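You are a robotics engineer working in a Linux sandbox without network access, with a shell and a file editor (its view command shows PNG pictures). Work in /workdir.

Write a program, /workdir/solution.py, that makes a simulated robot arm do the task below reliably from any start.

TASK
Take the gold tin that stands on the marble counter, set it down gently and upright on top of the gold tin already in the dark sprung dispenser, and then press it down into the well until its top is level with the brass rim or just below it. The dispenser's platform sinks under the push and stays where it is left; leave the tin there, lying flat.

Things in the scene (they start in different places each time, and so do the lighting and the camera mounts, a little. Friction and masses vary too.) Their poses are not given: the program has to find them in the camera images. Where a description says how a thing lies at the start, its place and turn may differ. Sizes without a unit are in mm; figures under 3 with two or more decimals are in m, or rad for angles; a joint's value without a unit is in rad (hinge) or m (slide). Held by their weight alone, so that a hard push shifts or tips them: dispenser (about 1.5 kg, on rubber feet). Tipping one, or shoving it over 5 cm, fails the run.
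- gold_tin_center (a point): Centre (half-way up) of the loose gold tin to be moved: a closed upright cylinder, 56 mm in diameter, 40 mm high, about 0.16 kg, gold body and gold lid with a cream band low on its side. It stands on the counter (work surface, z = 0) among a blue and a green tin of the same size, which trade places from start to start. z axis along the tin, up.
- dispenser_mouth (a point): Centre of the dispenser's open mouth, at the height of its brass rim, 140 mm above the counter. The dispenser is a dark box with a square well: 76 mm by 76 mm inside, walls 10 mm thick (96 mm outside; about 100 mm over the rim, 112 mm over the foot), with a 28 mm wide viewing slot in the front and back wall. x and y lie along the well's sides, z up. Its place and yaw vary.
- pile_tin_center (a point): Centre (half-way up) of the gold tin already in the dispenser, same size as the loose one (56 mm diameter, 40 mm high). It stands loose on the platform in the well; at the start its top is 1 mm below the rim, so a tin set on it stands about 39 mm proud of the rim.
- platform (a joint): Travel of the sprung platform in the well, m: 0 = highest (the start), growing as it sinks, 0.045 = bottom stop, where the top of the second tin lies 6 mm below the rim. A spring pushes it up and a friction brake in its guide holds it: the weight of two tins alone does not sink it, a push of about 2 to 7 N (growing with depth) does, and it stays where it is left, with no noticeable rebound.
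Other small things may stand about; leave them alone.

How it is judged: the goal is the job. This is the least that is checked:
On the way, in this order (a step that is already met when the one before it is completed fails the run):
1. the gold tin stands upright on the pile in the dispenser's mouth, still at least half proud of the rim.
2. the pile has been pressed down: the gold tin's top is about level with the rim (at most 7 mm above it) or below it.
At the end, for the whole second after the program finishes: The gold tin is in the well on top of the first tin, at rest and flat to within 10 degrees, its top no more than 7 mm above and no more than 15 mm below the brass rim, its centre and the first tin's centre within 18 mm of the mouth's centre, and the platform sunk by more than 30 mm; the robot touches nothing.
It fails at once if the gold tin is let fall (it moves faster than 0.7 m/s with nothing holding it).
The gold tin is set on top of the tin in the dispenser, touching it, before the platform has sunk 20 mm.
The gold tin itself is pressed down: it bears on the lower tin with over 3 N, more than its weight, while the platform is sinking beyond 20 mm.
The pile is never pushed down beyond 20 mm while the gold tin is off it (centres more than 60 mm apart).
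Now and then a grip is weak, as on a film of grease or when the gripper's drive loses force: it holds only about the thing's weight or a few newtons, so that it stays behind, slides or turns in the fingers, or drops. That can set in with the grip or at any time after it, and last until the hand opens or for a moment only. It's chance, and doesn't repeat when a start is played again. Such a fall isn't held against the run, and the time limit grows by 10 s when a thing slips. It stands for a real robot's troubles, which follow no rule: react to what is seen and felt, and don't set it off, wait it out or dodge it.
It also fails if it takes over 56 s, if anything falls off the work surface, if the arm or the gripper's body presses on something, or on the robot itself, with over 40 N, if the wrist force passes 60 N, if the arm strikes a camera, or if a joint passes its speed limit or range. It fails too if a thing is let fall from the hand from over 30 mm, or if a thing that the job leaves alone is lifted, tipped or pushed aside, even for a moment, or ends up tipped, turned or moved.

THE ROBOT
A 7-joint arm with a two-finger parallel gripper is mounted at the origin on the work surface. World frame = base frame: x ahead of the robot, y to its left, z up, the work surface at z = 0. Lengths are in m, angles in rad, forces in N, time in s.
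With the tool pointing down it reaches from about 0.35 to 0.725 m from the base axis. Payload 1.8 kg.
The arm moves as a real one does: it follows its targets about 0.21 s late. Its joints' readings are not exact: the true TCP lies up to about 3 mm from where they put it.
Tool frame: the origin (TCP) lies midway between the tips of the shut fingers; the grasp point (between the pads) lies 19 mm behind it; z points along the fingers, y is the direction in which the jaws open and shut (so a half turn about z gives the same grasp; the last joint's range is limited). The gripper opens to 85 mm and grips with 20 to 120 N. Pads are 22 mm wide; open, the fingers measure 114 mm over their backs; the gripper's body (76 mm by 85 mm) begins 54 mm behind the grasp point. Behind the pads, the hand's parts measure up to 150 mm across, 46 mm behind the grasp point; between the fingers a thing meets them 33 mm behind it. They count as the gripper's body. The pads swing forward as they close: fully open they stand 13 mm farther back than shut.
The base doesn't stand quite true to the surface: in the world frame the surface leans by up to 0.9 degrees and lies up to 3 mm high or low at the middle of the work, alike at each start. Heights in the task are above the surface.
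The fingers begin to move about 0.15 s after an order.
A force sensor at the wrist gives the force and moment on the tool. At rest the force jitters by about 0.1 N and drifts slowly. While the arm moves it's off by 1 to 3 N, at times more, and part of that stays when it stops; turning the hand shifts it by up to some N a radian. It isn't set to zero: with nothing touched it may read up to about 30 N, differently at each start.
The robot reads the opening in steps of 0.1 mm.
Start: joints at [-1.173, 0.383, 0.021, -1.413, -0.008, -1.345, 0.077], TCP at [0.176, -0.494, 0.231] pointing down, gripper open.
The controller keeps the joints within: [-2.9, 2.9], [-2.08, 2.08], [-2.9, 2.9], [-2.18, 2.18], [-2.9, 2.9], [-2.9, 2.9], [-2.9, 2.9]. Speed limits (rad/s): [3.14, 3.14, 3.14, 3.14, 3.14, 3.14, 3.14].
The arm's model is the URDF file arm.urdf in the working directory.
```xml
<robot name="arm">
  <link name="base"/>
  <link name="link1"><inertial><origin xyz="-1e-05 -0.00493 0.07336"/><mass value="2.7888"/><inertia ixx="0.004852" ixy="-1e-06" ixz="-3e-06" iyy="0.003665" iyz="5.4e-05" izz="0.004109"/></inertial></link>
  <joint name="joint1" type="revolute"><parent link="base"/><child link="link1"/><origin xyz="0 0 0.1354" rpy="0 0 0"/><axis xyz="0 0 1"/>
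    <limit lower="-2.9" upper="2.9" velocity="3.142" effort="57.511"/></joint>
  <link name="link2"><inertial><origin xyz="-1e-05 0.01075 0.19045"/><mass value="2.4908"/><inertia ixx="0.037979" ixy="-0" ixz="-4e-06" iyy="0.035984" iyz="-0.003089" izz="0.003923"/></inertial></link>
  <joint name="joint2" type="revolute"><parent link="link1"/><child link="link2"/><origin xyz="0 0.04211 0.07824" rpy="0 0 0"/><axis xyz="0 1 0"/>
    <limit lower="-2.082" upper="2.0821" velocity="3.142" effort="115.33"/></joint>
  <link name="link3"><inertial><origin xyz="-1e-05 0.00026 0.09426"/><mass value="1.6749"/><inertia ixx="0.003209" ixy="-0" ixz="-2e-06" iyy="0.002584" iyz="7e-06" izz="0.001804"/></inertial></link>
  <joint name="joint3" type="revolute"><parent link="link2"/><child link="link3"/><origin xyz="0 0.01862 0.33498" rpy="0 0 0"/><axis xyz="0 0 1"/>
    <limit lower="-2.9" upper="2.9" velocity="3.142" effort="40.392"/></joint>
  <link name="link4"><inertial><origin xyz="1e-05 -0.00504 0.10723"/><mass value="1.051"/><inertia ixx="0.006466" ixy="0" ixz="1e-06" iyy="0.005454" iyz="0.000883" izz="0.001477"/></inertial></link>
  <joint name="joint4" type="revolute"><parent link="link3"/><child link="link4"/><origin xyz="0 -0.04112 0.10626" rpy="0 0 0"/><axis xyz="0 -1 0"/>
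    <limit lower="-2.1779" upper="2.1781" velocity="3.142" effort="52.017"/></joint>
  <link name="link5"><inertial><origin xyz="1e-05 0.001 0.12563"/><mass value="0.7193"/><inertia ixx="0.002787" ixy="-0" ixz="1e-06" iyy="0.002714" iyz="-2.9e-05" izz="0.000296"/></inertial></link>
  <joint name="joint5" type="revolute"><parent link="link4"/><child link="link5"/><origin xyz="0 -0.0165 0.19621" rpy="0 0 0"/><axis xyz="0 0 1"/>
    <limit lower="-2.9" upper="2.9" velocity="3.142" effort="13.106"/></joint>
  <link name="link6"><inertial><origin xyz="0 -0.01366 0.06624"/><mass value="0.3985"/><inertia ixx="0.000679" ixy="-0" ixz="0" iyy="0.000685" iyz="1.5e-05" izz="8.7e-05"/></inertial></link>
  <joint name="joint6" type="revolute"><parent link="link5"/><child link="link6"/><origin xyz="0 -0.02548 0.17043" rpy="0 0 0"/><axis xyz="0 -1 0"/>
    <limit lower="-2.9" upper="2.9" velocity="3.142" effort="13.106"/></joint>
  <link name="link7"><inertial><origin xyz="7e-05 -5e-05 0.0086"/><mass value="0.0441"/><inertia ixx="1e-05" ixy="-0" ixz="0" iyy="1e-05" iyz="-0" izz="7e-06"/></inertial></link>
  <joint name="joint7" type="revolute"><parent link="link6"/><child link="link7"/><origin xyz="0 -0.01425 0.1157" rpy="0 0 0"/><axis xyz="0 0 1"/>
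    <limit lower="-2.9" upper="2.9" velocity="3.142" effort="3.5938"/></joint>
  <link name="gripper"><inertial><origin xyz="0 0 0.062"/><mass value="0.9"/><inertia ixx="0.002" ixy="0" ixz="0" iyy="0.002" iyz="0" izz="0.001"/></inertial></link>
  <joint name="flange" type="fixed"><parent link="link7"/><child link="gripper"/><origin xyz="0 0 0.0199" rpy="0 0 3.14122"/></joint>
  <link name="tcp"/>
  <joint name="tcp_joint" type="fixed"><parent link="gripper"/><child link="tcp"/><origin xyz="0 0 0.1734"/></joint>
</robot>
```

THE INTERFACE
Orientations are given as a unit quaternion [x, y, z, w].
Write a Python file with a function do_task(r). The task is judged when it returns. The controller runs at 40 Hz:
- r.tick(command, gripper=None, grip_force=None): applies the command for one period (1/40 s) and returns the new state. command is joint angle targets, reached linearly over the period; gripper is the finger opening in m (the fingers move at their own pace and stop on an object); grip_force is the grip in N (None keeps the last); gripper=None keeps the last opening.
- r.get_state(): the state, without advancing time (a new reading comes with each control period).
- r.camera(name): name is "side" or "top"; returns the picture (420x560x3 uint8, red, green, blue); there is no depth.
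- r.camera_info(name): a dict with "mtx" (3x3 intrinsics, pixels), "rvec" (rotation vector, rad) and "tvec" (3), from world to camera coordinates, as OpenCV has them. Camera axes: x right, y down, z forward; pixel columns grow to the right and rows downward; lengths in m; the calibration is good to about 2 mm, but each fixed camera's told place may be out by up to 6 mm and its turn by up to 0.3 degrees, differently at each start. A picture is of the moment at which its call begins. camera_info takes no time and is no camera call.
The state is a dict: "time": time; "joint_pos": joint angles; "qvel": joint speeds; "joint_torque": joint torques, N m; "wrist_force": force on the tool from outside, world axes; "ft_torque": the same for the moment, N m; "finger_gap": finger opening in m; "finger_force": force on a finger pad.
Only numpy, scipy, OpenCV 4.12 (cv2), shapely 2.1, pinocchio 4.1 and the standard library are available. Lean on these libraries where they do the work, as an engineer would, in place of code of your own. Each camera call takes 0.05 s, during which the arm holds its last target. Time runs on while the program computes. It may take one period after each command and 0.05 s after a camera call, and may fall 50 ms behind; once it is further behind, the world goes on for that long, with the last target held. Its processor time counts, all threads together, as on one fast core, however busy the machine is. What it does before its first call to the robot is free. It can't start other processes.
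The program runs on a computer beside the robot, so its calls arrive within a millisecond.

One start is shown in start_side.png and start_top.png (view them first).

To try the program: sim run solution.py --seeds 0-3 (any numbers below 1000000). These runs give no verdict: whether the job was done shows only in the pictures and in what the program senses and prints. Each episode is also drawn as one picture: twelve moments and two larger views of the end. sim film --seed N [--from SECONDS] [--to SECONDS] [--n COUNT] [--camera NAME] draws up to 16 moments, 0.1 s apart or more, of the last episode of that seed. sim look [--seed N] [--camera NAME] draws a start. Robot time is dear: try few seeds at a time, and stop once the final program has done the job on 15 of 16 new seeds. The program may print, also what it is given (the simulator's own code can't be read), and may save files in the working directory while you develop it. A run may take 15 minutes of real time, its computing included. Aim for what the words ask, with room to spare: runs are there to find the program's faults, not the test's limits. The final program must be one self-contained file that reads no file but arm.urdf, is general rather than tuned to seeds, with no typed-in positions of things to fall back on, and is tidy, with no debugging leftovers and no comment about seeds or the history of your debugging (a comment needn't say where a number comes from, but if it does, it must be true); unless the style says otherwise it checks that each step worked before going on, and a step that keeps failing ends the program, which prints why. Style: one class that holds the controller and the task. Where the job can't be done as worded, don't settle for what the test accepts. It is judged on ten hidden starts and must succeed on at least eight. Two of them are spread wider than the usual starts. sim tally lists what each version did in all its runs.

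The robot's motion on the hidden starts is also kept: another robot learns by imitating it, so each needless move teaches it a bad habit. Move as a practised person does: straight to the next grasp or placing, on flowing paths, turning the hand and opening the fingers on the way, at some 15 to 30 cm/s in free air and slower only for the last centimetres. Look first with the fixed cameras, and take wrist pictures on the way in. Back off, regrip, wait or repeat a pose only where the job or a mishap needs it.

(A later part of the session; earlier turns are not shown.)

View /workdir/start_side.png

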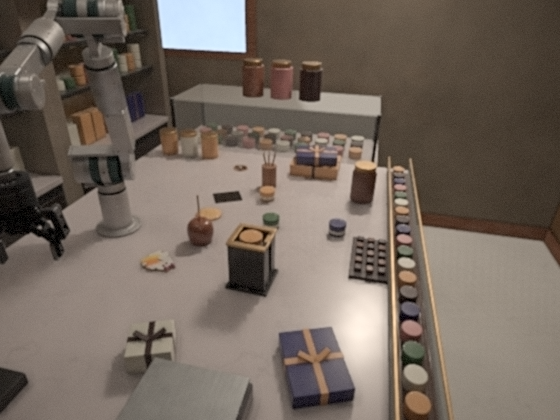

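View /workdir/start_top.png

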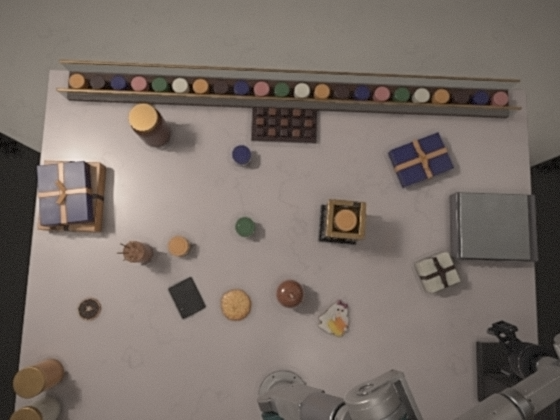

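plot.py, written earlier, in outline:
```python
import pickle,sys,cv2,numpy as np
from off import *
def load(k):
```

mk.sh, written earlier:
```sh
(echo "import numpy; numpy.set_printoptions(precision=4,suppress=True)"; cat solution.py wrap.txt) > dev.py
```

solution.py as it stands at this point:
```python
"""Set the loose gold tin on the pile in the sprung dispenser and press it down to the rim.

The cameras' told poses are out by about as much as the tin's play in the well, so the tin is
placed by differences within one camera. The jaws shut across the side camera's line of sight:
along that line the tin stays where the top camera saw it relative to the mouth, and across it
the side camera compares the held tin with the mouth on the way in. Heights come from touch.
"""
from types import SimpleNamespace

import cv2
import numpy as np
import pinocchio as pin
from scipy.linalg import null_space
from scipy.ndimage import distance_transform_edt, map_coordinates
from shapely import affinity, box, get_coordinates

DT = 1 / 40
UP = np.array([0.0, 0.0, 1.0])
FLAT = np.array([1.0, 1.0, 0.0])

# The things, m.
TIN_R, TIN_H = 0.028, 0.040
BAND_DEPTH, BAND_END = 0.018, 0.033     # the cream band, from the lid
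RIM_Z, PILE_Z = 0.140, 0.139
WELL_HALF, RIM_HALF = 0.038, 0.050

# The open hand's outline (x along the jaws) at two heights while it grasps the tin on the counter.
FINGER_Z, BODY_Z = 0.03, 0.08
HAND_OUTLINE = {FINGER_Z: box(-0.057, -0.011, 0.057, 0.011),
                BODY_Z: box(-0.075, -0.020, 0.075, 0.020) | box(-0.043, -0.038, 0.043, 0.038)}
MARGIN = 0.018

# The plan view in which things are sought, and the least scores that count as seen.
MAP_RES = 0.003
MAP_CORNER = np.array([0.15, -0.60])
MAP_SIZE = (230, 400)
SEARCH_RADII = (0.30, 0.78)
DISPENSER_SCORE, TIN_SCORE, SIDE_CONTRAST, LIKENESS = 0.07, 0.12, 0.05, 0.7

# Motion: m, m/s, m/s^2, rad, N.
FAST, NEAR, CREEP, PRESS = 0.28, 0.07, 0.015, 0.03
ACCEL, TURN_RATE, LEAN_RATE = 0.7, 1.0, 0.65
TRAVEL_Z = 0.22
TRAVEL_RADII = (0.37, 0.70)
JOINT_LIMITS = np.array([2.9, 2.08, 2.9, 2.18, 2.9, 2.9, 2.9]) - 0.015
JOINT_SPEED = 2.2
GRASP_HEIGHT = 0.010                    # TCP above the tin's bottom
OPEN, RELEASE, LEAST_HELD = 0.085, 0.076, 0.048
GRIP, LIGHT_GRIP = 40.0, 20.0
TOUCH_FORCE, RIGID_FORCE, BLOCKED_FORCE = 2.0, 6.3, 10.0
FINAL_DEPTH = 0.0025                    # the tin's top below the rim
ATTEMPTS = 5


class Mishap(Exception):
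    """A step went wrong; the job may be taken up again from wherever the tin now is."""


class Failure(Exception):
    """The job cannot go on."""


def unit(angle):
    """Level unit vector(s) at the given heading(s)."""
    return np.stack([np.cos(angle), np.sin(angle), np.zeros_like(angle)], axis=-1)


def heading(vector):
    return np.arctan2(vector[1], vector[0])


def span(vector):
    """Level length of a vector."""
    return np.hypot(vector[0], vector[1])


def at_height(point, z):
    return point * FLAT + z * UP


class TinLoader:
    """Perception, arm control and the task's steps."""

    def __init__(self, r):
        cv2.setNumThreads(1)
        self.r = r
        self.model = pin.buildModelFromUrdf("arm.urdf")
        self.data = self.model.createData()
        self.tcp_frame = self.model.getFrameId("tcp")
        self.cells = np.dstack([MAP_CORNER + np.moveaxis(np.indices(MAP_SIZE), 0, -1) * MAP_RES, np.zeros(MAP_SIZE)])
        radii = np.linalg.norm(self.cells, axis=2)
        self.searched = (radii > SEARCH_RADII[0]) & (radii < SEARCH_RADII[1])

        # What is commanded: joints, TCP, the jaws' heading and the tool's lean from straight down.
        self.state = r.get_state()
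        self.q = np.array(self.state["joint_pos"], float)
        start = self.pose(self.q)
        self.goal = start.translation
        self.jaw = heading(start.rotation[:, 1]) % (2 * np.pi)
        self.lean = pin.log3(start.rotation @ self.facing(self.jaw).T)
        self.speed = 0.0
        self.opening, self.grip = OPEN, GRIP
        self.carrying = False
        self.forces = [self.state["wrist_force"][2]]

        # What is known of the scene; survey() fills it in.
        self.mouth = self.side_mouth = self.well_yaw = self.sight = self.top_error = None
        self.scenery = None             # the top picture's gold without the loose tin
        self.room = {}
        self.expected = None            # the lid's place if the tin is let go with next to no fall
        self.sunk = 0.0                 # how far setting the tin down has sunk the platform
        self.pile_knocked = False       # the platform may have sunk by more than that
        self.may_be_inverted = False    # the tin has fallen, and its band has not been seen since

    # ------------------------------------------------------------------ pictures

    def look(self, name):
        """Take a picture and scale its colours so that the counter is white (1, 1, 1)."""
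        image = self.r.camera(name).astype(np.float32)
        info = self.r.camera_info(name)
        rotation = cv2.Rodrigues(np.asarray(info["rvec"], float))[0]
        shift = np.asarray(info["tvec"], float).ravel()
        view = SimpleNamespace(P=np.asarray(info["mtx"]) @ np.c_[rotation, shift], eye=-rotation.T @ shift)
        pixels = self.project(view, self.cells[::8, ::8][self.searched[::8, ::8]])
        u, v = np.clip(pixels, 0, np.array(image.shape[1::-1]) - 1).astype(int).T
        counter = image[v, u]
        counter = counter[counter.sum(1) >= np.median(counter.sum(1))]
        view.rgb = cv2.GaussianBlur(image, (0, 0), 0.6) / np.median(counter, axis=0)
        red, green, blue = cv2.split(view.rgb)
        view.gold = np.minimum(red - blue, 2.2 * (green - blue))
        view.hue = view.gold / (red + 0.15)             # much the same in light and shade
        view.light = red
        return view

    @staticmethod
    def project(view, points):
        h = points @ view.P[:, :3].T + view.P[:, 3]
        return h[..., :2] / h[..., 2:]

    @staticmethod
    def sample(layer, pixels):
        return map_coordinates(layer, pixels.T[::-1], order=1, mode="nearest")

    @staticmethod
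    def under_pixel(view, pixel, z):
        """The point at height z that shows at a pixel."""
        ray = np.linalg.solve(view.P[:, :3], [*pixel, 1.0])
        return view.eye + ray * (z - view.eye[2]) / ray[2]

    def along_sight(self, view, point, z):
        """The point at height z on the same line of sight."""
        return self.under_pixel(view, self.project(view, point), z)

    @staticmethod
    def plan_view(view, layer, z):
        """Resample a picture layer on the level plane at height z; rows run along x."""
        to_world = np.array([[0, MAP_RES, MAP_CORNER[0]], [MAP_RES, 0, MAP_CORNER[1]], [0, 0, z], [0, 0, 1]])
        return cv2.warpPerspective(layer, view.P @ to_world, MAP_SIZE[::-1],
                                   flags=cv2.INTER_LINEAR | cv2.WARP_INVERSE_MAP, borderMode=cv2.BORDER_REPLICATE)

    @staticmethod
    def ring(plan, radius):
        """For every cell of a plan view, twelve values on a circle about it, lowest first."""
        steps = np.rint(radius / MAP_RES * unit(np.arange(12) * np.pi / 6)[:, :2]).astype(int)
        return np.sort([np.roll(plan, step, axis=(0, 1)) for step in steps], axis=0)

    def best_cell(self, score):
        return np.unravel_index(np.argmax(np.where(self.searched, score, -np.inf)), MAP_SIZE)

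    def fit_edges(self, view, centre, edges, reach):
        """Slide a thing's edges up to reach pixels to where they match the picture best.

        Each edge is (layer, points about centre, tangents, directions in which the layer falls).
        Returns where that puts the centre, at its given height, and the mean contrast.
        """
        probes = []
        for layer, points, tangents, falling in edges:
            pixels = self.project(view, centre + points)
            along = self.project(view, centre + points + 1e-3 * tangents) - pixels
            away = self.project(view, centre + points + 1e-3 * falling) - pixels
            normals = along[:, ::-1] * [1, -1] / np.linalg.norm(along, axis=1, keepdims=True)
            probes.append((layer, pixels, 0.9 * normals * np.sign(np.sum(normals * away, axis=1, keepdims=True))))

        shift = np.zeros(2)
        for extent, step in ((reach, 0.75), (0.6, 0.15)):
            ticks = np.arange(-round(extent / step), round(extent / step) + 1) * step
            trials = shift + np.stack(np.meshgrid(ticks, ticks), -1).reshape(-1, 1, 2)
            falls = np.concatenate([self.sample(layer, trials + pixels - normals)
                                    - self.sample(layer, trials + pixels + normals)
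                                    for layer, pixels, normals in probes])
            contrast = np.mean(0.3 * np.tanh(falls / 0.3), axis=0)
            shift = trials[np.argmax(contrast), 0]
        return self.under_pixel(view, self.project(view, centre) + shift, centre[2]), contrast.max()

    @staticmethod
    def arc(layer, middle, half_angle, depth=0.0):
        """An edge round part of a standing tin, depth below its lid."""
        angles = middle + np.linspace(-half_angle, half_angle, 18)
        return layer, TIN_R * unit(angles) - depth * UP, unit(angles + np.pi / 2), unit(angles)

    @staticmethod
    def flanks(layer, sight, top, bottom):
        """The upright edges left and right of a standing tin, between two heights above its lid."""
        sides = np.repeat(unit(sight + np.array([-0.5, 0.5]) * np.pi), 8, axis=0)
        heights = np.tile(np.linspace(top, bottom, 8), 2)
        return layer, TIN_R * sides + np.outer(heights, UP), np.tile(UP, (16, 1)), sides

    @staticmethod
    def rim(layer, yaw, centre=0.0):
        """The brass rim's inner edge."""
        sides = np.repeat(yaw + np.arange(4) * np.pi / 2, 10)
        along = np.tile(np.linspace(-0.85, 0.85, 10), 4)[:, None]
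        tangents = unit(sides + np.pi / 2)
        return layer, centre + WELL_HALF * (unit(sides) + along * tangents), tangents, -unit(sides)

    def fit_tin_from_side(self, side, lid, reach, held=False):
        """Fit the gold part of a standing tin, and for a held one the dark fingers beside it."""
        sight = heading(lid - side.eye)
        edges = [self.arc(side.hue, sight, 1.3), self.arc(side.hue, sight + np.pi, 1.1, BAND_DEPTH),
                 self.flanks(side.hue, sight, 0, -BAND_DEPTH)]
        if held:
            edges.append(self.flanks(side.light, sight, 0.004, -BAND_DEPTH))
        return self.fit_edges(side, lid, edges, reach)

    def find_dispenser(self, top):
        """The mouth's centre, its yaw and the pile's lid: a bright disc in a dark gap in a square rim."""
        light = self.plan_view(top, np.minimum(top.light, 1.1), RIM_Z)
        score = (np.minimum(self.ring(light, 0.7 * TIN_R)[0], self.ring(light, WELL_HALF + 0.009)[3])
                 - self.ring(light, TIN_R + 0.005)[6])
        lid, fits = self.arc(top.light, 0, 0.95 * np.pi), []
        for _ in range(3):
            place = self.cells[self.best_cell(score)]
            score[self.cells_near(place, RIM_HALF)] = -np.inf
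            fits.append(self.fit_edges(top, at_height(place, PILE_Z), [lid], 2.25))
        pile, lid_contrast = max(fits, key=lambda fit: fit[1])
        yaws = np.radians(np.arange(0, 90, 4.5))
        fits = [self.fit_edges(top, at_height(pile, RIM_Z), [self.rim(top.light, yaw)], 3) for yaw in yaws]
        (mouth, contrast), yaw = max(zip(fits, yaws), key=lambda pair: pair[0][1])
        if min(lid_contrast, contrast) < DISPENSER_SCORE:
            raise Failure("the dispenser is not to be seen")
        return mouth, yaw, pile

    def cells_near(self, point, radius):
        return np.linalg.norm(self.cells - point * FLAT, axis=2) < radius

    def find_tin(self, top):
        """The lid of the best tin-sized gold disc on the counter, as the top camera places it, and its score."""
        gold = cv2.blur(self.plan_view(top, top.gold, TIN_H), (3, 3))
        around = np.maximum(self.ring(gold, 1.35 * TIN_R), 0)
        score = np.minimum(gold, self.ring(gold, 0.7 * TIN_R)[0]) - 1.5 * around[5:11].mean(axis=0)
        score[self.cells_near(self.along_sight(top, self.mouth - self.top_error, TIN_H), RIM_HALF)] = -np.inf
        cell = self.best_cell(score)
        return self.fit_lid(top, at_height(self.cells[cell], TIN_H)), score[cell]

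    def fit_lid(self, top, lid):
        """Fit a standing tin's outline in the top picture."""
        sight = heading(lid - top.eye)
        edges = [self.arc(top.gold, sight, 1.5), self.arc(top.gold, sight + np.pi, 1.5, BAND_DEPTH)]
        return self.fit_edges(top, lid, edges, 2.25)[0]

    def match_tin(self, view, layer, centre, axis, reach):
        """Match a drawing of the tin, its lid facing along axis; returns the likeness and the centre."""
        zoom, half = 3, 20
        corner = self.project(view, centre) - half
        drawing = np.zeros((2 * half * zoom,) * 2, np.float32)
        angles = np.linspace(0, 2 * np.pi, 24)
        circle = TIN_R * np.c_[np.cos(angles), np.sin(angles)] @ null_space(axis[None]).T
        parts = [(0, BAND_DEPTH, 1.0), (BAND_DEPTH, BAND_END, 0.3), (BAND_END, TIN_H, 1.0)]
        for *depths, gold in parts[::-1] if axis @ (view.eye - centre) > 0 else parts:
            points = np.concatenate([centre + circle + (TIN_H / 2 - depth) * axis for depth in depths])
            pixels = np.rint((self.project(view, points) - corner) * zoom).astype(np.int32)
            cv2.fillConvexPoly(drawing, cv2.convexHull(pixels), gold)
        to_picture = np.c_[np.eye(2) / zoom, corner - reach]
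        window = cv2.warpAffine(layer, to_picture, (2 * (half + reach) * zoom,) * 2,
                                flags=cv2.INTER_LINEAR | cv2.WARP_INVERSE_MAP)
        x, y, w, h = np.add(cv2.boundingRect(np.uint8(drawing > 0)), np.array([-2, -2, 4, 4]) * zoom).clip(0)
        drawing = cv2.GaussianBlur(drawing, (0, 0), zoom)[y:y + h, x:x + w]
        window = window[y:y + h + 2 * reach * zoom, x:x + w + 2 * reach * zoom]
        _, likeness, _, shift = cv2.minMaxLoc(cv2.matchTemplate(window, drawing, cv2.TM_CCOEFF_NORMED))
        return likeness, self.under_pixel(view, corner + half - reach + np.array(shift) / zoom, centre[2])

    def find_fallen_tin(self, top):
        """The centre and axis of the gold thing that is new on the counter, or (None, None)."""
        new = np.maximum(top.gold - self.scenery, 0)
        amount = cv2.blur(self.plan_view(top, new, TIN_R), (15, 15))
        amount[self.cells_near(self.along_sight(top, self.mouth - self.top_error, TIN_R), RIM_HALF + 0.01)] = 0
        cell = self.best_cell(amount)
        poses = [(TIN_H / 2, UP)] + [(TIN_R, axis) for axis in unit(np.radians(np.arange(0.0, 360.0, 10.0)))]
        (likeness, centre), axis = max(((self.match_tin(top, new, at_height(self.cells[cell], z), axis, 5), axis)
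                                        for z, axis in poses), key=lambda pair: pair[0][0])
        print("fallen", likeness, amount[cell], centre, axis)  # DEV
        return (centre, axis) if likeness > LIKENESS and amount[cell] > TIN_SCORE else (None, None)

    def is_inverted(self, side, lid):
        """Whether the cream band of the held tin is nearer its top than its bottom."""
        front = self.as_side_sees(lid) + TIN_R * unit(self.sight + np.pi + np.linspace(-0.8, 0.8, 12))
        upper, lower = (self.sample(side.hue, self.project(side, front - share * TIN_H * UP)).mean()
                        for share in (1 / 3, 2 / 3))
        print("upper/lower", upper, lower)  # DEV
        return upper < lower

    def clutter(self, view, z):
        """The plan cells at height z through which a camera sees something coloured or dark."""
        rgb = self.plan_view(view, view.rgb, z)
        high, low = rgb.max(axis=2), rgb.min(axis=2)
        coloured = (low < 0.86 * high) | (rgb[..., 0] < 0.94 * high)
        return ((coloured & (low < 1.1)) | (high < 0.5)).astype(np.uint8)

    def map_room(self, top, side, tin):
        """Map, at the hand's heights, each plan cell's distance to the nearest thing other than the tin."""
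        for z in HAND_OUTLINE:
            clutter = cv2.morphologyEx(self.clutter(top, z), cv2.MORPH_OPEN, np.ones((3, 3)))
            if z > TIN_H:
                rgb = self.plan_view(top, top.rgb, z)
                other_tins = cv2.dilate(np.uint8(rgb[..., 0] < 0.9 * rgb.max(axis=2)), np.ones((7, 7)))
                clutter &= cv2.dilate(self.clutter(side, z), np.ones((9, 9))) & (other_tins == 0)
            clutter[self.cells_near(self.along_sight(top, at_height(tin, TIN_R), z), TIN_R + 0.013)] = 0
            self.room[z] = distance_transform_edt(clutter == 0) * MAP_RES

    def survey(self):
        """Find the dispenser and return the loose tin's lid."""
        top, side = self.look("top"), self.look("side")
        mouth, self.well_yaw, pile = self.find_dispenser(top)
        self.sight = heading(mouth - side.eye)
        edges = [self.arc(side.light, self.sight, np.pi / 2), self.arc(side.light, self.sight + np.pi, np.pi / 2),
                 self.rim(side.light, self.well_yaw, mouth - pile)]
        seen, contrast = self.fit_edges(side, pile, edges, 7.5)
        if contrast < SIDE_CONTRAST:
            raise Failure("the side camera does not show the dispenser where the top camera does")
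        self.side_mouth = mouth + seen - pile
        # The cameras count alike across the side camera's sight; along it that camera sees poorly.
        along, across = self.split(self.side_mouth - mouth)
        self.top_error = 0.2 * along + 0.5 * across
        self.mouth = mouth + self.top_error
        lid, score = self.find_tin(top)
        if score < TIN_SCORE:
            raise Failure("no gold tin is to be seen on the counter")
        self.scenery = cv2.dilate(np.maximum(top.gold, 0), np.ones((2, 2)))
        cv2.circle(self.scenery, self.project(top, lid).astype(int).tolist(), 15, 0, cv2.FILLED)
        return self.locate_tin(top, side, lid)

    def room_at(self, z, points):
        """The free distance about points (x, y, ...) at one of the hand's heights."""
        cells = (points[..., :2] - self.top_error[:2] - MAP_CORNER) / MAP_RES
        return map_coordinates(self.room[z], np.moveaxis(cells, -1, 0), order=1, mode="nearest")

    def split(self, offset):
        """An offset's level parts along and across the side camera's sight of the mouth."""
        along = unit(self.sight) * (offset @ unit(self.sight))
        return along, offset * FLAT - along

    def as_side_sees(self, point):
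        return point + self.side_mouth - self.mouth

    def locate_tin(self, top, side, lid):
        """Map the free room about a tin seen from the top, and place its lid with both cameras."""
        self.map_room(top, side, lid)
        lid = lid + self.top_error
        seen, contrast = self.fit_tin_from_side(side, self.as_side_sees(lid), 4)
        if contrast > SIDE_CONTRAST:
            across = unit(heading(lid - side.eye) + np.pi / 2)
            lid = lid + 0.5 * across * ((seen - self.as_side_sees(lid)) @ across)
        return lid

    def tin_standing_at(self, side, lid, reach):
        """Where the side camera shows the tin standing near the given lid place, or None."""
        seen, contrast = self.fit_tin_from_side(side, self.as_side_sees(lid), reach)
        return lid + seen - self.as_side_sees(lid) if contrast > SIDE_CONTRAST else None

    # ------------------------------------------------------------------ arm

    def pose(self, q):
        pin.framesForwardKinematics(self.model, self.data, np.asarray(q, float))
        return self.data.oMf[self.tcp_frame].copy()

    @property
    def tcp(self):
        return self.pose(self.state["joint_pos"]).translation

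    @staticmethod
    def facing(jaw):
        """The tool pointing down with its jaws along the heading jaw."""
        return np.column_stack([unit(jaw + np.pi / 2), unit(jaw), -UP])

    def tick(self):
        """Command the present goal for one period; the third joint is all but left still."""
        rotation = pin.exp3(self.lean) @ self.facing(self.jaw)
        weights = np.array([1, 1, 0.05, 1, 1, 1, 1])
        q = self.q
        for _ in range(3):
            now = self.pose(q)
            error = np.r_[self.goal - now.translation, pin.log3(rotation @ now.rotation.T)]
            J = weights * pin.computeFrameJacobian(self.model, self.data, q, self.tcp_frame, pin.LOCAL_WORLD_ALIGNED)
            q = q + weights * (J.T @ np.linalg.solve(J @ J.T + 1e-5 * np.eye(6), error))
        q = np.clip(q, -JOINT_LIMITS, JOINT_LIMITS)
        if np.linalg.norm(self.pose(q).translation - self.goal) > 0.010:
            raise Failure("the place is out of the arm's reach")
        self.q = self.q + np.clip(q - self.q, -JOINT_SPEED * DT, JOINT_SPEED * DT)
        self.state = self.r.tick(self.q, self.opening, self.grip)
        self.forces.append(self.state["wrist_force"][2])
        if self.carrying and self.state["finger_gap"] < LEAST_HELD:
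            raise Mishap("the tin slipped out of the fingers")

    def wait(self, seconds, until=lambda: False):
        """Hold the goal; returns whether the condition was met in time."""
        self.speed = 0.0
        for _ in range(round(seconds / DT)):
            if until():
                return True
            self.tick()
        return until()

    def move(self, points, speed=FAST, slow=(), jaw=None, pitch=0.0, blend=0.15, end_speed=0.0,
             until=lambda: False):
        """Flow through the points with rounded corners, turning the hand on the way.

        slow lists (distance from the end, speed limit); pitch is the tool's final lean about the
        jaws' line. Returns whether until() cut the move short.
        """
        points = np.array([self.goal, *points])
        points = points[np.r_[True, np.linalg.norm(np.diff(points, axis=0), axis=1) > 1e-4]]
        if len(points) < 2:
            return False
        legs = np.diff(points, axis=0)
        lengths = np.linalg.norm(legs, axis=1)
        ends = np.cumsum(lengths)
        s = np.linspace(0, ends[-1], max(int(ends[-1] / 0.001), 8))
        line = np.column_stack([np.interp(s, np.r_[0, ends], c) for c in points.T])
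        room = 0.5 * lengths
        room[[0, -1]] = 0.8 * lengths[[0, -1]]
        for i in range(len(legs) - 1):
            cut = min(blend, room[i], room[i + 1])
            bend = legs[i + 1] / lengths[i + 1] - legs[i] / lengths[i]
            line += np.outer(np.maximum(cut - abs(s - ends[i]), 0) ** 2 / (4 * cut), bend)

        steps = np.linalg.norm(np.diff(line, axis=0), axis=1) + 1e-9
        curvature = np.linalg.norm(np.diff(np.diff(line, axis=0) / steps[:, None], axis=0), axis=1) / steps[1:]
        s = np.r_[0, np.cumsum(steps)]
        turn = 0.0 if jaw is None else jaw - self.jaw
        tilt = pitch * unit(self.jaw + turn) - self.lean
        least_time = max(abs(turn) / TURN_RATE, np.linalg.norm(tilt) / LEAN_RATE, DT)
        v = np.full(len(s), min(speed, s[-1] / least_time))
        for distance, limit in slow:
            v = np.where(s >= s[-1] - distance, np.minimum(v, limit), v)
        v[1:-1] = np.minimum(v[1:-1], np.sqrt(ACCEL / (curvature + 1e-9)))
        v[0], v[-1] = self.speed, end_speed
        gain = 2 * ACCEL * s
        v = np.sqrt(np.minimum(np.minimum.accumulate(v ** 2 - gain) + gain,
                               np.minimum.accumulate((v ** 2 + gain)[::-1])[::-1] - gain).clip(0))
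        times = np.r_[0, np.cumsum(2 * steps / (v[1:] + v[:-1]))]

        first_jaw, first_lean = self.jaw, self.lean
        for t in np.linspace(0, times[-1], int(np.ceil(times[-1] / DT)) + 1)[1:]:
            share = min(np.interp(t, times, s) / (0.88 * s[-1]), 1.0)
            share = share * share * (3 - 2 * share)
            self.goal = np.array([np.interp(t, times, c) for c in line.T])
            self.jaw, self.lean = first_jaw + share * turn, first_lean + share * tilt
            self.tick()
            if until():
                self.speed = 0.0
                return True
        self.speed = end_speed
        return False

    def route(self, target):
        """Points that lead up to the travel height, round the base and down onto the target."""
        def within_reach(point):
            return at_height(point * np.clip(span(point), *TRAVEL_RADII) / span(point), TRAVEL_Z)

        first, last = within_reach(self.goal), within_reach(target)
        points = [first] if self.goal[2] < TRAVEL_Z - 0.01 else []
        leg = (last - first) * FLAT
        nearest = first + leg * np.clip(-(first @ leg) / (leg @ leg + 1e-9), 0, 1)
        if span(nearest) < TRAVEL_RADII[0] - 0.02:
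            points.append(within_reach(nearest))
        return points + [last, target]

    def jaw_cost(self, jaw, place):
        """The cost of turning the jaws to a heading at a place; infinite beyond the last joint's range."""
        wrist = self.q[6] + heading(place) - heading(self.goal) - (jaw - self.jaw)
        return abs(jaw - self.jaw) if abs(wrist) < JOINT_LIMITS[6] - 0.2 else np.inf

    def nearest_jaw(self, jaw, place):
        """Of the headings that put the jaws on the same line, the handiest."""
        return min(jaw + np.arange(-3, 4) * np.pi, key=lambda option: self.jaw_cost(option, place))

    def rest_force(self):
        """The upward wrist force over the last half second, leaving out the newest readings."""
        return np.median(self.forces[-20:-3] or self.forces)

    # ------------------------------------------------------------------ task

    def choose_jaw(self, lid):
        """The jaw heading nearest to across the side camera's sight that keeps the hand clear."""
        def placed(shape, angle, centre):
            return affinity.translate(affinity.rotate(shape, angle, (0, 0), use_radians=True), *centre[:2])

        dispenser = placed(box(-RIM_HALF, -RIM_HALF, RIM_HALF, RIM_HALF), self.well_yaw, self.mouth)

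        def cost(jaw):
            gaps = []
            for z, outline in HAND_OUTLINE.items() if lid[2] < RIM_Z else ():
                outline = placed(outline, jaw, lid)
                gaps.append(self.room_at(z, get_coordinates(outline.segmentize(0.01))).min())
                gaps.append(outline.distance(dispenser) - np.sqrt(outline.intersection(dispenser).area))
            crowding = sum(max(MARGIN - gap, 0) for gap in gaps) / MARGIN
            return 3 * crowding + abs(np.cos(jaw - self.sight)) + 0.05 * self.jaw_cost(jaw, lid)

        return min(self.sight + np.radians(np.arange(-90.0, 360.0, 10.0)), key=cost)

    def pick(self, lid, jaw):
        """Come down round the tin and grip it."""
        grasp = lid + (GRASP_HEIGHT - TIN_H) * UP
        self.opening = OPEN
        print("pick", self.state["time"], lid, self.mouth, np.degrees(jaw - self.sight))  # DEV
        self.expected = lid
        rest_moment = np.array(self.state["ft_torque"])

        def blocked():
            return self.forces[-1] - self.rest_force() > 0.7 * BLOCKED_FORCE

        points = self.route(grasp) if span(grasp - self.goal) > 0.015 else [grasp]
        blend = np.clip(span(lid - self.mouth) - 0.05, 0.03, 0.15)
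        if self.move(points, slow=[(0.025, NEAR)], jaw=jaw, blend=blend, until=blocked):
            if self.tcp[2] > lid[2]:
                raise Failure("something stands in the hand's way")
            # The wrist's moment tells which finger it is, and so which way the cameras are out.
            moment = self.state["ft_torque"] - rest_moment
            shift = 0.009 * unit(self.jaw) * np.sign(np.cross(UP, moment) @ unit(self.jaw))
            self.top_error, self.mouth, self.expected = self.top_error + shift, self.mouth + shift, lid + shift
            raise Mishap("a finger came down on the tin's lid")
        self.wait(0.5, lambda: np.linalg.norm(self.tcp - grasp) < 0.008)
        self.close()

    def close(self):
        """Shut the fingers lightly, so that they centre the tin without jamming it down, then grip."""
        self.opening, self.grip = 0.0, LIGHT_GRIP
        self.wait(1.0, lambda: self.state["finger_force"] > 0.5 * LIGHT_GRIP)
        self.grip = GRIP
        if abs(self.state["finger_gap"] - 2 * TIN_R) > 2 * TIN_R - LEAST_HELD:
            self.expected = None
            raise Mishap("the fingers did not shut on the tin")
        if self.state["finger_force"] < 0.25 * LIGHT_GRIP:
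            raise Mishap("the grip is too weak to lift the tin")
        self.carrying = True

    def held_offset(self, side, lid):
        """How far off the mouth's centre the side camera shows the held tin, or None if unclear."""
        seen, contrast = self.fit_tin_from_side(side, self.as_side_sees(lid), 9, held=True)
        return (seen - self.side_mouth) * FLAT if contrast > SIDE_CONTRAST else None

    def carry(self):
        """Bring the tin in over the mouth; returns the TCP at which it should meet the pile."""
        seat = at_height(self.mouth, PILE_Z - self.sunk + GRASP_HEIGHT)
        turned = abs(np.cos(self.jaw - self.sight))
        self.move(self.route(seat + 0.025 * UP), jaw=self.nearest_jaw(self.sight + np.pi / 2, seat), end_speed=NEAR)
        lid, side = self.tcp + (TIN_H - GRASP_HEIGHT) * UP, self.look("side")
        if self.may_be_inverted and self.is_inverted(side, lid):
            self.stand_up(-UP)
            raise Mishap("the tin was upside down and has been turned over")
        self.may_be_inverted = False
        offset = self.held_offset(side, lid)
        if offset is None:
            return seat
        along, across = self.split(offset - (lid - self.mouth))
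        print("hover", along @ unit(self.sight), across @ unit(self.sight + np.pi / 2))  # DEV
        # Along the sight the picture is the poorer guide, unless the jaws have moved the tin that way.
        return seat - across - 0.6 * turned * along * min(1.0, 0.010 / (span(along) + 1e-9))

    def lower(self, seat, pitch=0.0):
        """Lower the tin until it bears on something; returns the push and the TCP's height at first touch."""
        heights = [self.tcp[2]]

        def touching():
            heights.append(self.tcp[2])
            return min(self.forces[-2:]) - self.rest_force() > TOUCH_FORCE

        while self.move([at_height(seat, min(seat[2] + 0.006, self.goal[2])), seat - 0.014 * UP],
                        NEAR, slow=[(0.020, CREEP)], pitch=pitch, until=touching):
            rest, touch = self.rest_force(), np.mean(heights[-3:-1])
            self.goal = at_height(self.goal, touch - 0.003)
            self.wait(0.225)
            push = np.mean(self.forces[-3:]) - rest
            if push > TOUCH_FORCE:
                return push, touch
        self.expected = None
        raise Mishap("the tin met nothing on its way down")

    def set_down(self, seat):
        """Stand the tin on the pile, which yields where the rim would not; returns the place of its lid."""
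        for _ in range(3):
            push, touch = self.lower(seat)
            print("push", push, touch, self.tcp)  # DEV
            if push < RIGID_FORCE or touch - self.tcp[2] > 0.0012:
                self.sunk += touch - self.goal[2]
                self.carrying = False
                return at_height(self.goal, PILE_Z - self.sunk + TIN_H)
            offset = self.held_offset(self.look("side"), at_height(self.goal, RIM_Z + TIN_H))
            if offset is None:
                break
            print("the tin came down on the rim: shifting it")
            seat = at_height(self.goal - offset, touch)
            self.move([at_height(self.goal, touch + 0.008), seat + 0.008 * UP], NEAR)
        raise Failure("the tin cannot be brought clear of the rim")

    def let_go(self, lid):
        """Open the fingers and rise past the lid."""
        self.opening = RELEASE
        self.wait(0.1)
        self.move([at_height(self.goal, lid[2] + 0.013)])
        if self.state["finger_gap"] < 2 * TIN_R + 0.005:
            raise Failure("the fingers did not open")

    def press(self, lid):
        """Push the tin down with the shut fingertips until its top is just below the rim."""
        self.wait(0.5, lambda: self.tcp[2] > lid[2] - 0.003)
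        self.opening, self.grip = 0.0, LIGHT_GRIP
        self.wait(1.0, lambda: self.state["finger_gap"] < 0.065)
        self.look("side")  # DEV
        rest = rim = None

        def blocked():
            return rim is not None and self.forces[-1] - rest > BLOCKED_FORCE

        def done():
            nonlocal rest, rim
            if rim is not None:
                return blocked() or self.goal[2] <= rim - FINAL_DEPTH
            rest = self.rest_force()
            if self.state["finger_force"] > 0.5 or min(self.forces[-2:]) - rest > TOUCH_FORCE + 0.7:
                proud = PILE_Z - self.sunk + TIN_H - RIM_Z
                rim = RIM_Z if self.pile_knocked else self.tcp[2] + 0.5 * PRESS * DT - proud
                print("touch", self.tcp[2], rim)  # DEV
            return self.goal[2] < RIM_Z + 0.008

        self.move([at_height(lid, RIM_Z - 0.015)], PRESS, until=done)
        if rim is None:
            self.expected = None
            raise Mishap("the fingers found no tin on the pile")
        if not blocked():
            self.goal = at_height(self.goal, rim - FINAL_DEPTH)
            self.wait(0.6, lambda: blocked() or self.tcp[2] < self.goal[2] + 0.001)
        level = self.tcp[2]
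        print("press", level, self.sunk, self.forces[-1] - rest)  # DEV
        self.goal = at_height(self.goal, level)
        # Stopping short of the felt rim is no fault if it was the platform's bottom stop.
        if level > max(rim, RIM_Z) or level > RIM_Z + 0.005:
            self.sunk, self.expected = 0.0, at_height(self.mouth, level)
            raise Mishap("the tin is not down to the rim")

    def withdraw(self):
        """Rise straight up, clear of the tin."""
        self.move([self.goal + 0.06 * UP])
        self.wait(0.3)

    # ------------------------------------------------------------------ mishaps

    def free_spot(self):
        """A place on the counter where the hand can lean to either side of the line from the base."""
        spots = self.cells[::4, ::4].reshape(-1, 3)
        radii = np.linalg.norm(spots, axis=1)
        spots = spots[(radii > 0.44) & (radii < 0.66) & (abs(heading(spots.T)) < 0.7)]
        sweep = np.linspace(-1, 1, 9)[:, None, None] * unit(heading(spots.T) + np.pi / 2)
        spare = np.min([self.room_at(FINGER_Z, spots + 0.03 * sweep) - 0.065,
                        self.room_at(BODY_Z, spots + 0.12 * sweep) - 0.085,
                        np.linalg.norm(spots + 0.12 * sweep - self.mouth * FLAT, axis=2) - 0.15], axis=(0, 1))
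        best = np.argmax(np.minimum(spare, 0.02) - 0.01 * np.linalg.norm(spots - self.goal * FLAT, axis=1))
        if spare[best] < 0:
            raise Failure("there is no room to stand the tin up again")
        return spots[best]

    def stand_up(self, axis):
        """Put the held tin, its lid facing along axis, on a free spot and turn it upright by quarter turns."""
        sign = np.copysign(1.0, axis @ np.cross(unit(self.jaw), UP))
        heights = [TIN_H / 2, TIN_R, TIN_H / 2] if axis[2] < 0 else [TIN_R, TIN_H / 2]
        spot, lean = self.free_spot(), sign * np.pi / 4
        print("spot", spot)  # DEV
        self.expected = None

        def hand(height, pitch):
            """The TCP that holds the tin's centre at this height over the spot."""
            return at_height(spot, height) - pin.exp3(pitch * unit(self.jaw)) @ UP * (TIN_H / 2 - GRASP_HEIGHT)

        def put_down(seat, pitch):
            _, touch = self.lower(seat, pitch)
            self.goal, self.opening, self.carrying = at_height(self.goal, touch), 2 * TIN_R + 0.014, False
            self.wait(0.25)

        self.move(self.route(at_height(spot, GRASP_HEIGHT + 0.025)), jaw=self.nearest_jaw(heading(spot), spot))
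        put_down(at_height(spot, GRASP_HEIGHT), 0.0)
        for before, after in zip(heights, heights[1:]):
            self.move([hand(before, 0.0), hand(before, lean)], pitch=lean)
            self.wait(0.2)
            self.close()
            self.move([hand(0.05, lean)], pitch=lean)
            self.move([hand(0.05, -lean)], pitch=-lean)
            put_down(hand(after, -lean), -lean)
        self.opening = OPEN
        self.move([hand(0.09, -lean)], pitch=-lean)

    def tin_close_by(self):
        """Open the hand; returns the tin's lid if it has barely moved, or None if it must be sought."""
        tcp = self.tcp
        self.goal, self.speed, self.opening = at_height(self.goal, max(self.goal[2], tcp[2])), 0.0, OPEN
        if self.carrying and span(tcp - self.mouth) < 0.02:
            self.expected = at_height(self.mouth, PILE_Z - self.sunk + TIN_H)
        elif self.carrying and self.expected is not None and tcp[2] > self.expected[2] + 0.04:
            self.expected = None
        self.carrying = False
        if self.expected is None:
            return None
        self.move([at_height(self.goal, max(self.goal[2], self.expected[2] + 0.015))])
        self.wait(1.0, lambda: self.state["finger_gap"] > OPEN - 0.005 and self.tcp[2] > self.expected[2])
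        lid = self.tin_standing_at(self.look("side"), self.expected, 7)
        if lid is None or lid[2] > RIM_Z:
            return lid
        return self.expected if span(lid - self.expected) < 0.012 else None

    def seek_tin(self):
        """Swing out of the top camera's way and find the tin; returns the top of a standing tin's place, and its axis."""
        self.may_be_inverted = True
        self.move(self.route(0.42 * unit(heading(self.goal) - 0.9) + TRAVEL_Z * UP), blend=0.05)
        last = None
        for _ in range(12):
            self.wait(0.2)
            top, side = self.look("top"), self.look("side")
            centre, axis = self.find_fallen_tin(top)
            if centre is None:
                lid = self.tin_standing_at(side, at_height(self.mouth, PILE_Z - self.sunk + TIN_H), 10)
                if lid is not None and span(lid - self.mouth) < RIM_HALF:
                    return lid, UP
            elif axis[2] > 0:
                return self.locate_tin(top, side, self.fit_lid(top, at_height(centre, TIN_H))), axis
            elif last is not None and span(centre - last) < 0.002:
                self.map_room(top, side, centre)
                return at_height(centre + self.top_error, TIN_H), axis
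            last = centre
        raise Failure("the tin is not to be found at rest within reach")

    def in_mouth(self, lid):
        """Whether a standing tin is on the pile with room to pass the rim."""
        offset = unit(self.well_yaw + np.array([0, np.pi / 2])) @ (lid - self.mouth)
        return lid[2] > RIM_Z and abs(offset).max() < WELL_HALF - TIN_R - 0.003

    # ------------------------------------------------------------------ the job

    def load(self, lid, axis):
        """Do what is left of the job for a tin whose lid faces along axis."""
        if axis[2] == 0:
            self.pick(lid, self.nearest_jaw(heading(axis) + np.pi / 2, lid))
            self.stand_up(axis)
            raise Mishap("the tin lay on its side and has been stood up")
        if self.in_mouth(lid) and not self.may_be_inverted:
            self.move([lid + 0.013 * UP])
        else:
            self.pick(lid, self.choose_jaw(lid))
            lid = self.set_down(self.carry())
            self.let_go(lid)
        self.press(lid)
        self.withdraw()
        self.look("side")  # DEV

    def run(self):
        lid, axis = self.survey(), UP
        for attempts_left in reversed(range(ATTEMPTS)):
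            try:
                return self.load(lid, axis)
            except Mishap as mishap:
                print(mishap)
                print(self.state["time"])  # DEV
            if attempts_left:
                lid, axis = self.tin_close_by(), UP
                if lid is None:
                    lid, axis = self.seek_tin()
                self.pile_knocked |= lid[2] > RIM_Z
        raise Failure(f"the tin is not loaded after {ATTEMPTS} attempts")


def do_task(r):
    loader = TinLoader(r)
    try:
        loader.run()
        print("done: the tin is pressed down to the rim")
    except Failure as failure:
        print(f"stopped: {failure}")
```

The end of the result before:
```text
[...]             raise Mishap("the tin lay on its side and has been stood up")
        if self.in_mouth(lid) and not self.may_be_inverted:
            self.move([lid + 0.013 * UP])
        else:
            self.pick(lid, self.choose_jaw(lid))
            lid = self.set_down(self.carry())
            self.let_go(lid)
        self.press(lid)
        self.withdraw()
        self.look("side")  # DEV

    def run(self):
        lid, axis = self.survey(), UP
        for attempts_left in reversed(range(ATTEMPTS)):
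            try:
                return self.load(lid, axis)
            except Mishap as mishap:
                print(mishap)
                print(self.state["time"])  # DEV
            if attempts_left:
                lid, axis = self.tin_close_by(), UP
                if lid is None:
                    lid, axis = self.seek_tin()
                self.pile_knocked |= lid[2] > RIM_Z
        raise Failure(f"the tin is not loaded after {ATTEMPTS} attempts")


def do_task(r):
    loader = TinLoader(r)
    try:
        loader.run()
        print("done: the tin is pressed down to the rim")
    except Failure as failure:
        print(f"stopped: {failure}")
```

```bash
cd /workdir; python - <<'E'
from plot import *
for f in sorted(glob.glob("data/run_*.pkl")):
    d=load(f[9:-4]);z=d["f"][:,2];e=np.array([z[i]-np.median(z[max(0,i-19):max(1,i-2)]) for i in range(len(z))]);m=(d["p"][:,2]>.05)&(d["gap"]>.08)
    held=(abs(d["gap"]-.055)<.003)&(d["p"][:,2]>.02)
    print(f,"free spike %.1f"%e[m].max(),"min grip while held %.1f"%d["ff"][held&np.roll(held,3)&np.roll(held,-3)].min())
E
python - <<'E'
s=open("solution.py").read()
def rep(a,b):
    global s
    assert s.count(a)==1,a
    s=s.replace(a,b)
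rep("return self.forces[-1] - self.rest_force() > 0.7 * BLOCKED_FORCE","return self.forces[-1] - self.rest_force() > BLOCKED_FORCE")
rep('''                raise Failure("something stands in the hand's way")''','''                self.expected = None
                raise Mishap("the hand struck something on its way to the tin")''')
rep('''        return min(self.sight + np.radians(np.arange(-90.0, 360.0, 10.0)), key=cost)
''','''        jaw = min(self.sight + np.radians(np.arange(-90.0, 360.0, 10.0)), key=cost)
        if lid[2] < RIM_Z and placed(HAND_OUTLINE[BODY_Z], jaw, lid).intersects(dispenser):
            raise Failure("the tin stands too close to the dispenser to be grasped")
        return jaw
''')
rep('"""A step went wrong; the job may be taken up again from wherever the tin now is."""','"""The job was interrupted and may be taken up again from wherever the tin now is."""')
rep('''"""Swing out of the top camera's way and find the tin; returns the top of a standing tin's place, and its axis."""''','''"""Swing out of the top camera's way and find the tin.

        Returns where its lid is, or would be if it stood, and the way the lid faces.
        """''')
rep("SEARCH_RADII = (0.30, 0.78)","SEARCH_RADII = (0.33, 0.78)")
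rep("        self.mouth = self.side_mouth = self.well_yaw = self.sight = self.top_error = None\n",
"""        self.mouth = self.well_yaw = None
        self.side_mouth = None          # the mouth as the side camera places it
        self.sight = None               # the heading from the side camera to the mouth
        self.top_error = None           # what to add to places taken from the top camera
""")
rep("self.room = {}\n","self.room = {}                  # height -> plan view of the free distance\n")
rep('''        """Hold the goal; returns whether the condition was met in time."""''','''        """Hold the goal for a time, or until the condition is met."""''')
rep('''                return True
            self.tick()
        return until()
''','''                return
            self.tick()
''')
# split path shaping and timing out of move()
i=s.index("    def move(");j=s.index("        first_jaw, first_lean")
s=s[:i]+'''    @staticmethod
    def rounded(points, blend):
        """A finely sampled path through the points, each corner cut by up to blend."""
        legs = np.diff(points, axis=0)
        lengths = np.linalg.norm(legs, axis=1)
        ends = np.cumsum(lengths)
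        s = np.linspace(0, ends[-1], max(int(ends[-1] / 0.001), 8))
        line = np.column_stack([np.interp(s, np.r_[0, ends], c) for c in points.T])
        room = 0.5 * lengths
        room[[0, -1]] = 0.8 * lengths[[0, -1]]
        for i in range(len(legs) - 1):
            cut = min(blend, room[i], room[i + 1])
            bend = legs[i + 1] / lengths[i + 1] - legs[i] / lengths[i]
            line += np.outer(np.maximum(cut - abs(s - ends[i]), 0) ** 2 / (4 * cut), bend)
        return line

    @staticmethod
    def timing(line, s, limits):
        """The times along a path (arc lengths s) under its speed limits and the acceleration limit."""
        steps = np.diff(s)
        curvature = np.linalg.norm(np.diff(np.diff(line, axis=0) / steps[:, None], axis=0), axis=1) / steps[1:]
        squares = np.minimum(limits ** 2, ACCEL / (np.pad(curvature, 1) + 1e-9))
        gain = 2 * ACCEL * s
        speeding_up = np.minimum.accumulate(squares - gain) + gain
        slowing_down = np.minimum.accumulate((squares + gain)[::-1])[::-1] - gain
        v = np.sqrt(np.minimum(speeding_up, slowing_down).clip(0))
        return np.r_[0, np.cumsum(2 * steps / (v[1:] + v[:-1]))]

    def move(self, points, speed=FAST, slow=(0.0, FAST), jaw=None, pitch=0.0, blend=0.15, end_speed=0.0,
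             until=lambda: False):
        """Flow through the points with rounded corners, turning the hand on the way.

        slow is the length and speed of the last stretch; pitch is the tool's final lean about
        the jaws' line. Returns whether until() cut the move short.
        """
        points = np.array([self.goal, *points])
        points = points[np.r_[True, np.linalg.norm(np.diff(points, axis=0), axis=1) > 1e-4]]
        if len(points) < 2:
            return False
        line = self.rounded(points, blend)
        s = np.r_[0, np.cumsum(np.linalg.norm(np.diff(line, axis=0), axis=1) + 1e-9)]
        turn = 0.0 if jaw is None else jaw - self.jaw
        tilt = pitch * unit(self.jaw + turn) - self.lean
        least_time = max(abs(turn) / TURN_RATE, np.linalg.norm(tilt) / LEAN_RATE, DT)
        limits = np.minimum(np.where(s >= s[-1] - slow[0], slow[1], speed), s[-1] / least_time)
        limits[0], limits[-1] = self.speed, end_speed
        times = self.timing(line, s, limits)

'''+s[j:]
rep("slow=[(0.025, NEAR)]","slow=(0.025, NEAR)");rep("slow=[(0.020, CREEP)]","slow=(0.020, CREEP)")
rep("def match_tin(self, view, layer, centre, axis, reach):","def match_tin(self, view, layer, centre, axis):")
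rep("zoom, half = 3, 20","zoom, half, reach = 3, 20, 5");rep("z), axis, 5), axis)","z), axis), axis)")
open("solution.py","w").write(s)
E
echo '{38629:("seat",[0,.017,0])}' > modes.txt; sh mk.sh; cat inj.txt >> dev.py; sim run dev.py --seeds 7,108,126,128,132,133 | grep -v -e printed
```

```text
data/run_18937.pkl free spike 3.0 min grip while held 0.0
data/run_21287.pkl free spike 2.7 min grip while held 42.4
data/run_31113.pkl free spike 2.3 min grip while held 54.0
data/run_32564.pkl free spike 3.2 min grip while held 42.5
data/run_3539.pkl free spike 1.9 min grip while held 42.6
data/run_37061.pkl free spike 2.4 min grip while held 0.0
data/run_37280.pkl free spike 3.0 min grip while held 42.6
data/run_38629.pkl free spike 1.6 min grip while held 42.2
data/run_42566.pkl free spike 2.6 min grip while held 0.0
data/run_44637.pkl free spike 3.9 min grip while held 42.6
data/run_51306.pkl free spike 3.5 min grip while held 53.4
data/run_53362.pkl free spike 2.6 min grip while held 42.5
data/run_68867.pkl free spike 2.0 min grip while held 42.4
seed 7: ran (17.01 s, 0.13 s of it while the program computed)
  peaks (forces smoothed over 0.04 s; joint_speed as a share of its limit): {'wrist_N': 7.58, 'joint_speed': 0.26}
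    pick 0.0 [0.51 0.15 0.04] [ 0.5554 -0.1044  0.14  ] 90.0
    the tin slipped out of the fingers
    4.9583
    pick 5.5333 [0.51 0.15 0.04] [ 0.5554 -0.1044  0.14  ] 90.0
    hover -0.004030786821329116 2.084831695717184e-05
    push 8.44941490332277 0.15085569597454254 [ 0.5556 -0.0903  0.1505]
    the tin came down on the rim: shifting it
    push 4.473403085382022 0.1501132261696983 [ 0.5558 -0.1017  0.1482]
    touch 0.17493867950081846 0.13931367950081844
    press 0.13772390278369123 0.0030000000000000027 4.815557030471754
    done: the tin is pressed down to the rim
    key 38629
seed 108: ran (12.76 s, 0.16 s of it while the program computed)
  peaks (forces smoothed over 0.04 s; joint_speed as a share of its limit): {'wrist_N': 4.92, 'joint_speed': 0.2}
    pick 0.0 [0.6648 0.0087 0.04  ] [ 0.6752 -0.2409  0.14  ] 130.0
    hover 0.0017608636563616 -0.0030764134829348237
    push 4.803078074316225 0.14995854457240976 [ 0.6723 -0.2425  0.1484]
    touch 0.17610679175977967 0.14048179175977965
    press 0.13898072049082247 0.0030000000000000027 4.6889266220875525
    done: the tin is pressed down to the rim
    key 29581
seed 126: ran (13.65 s, 0.17 s of it while the program computed)
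  peaks (forces smoothed over 0.04 s; joint_speed as a share of its limit): {'wrist_N': 5.33, 'joint_speed': 0.26}
    pick 0.0 [0.6869 0.1575 0.04  ] [ 0.4394 -0.0729  0.14  ] 90.0
    hover 0.0016665774118924585 -0.001536835481015246
    push 4.396827083324317 0.14808876517968345 [ 0.4383 -0.0742  0.146 ]
    touch 0.17430573458186072 0.1386807345818607
    press 0.13701743558016805 0.0030000000000000027 4.9873848721348875
    done: the tin is pressed down to the rim
    key 43547
seed 128: ran (14.77 s, 0.15 s of it while the program computed)
  peaks (forces smoothed over 0.04 s; joint_speed as a share of its limit): {'wrist_N': 5.3, 'joint_speed': 0.27}
    pick 0.0 [0.5808 0.3212 0.04  ] [ 0.6627 -0.2736  0.14  ] 90.00000000000001
    hover -0.0017014873537741378 -8.987018456411093e-05
    push 4.837808930237088 0.14967150949333546 [ 0.663  -0.2728  0.1481]
    touch 0.17564745115581065 0.14002245115581063
    press 0.13850495100626936 0.0030000000000000027 5.5669506501126635
    done: the tin is pressed down to the rim
    key 31259
seed 132: ran (14.76 s, 0.13 s of it while the program computed)
  peaks (forces smoothed over 0.04 s; joint_speed as a share of its limit): {'wrist_N': 5.3, 'joint_speed': 0.24}
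    pick 0.0 [0.5826 0.3757 0.04  ] [ 0.4066 -0.1145  0.14  ] 90.0
    hover 0.003966120597479233 -0.001262926673511973
    push 4.66822791718508 0.1483463880248966 [ 0.4054 -0.1157  0.1462]
    touch 0.17417619081108857 0.13855119081108855
    press 0.13687789383005514 0.0030000000000000027 5.785445787039389
    done: the tin is pressed down to the rim
    key 54232
seed 133: ran (14.88 s, 0.16 s of it while the program computed)
  peaks (forces smoothed over 0.04 s; joint_speed as a share of its limit): {'wrist_N': 5.09, 'joint_speed': 0.25}
    pick 0.0 [0.4406 0.4179 0.04  ] [ 0.5741 -0.171   0.14  ] 140.0
    hover 0.0008726981593239388 -0.003333928717873714
    push 4.728154437806309 0.1503298843481699 [ 0.5713 -0.1721  0.1487]
    touch 0.17507750996959942 0.1394525099695994
    press 0.13785304527831624 0.0030000000000000027 4.54526737863012
    done: the tin is pressed down to the rim
    key 68960
seed 7 drawn, picture: /workdir/pics/film_44_7.png
seed 108 drawn, picture: /workdir/pics/film_44_108.png
seed 126 drawn, picture: /workdir/pics/film_44_126.png
seed 128 drawn, picture: /workdir/pics/film_44_128.png
seed 132 drawn, picture: /workdir/pics/film_44_132.png
seed 133 drawn, picture: /workdir/pics/film_44_133.png
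6 run
```

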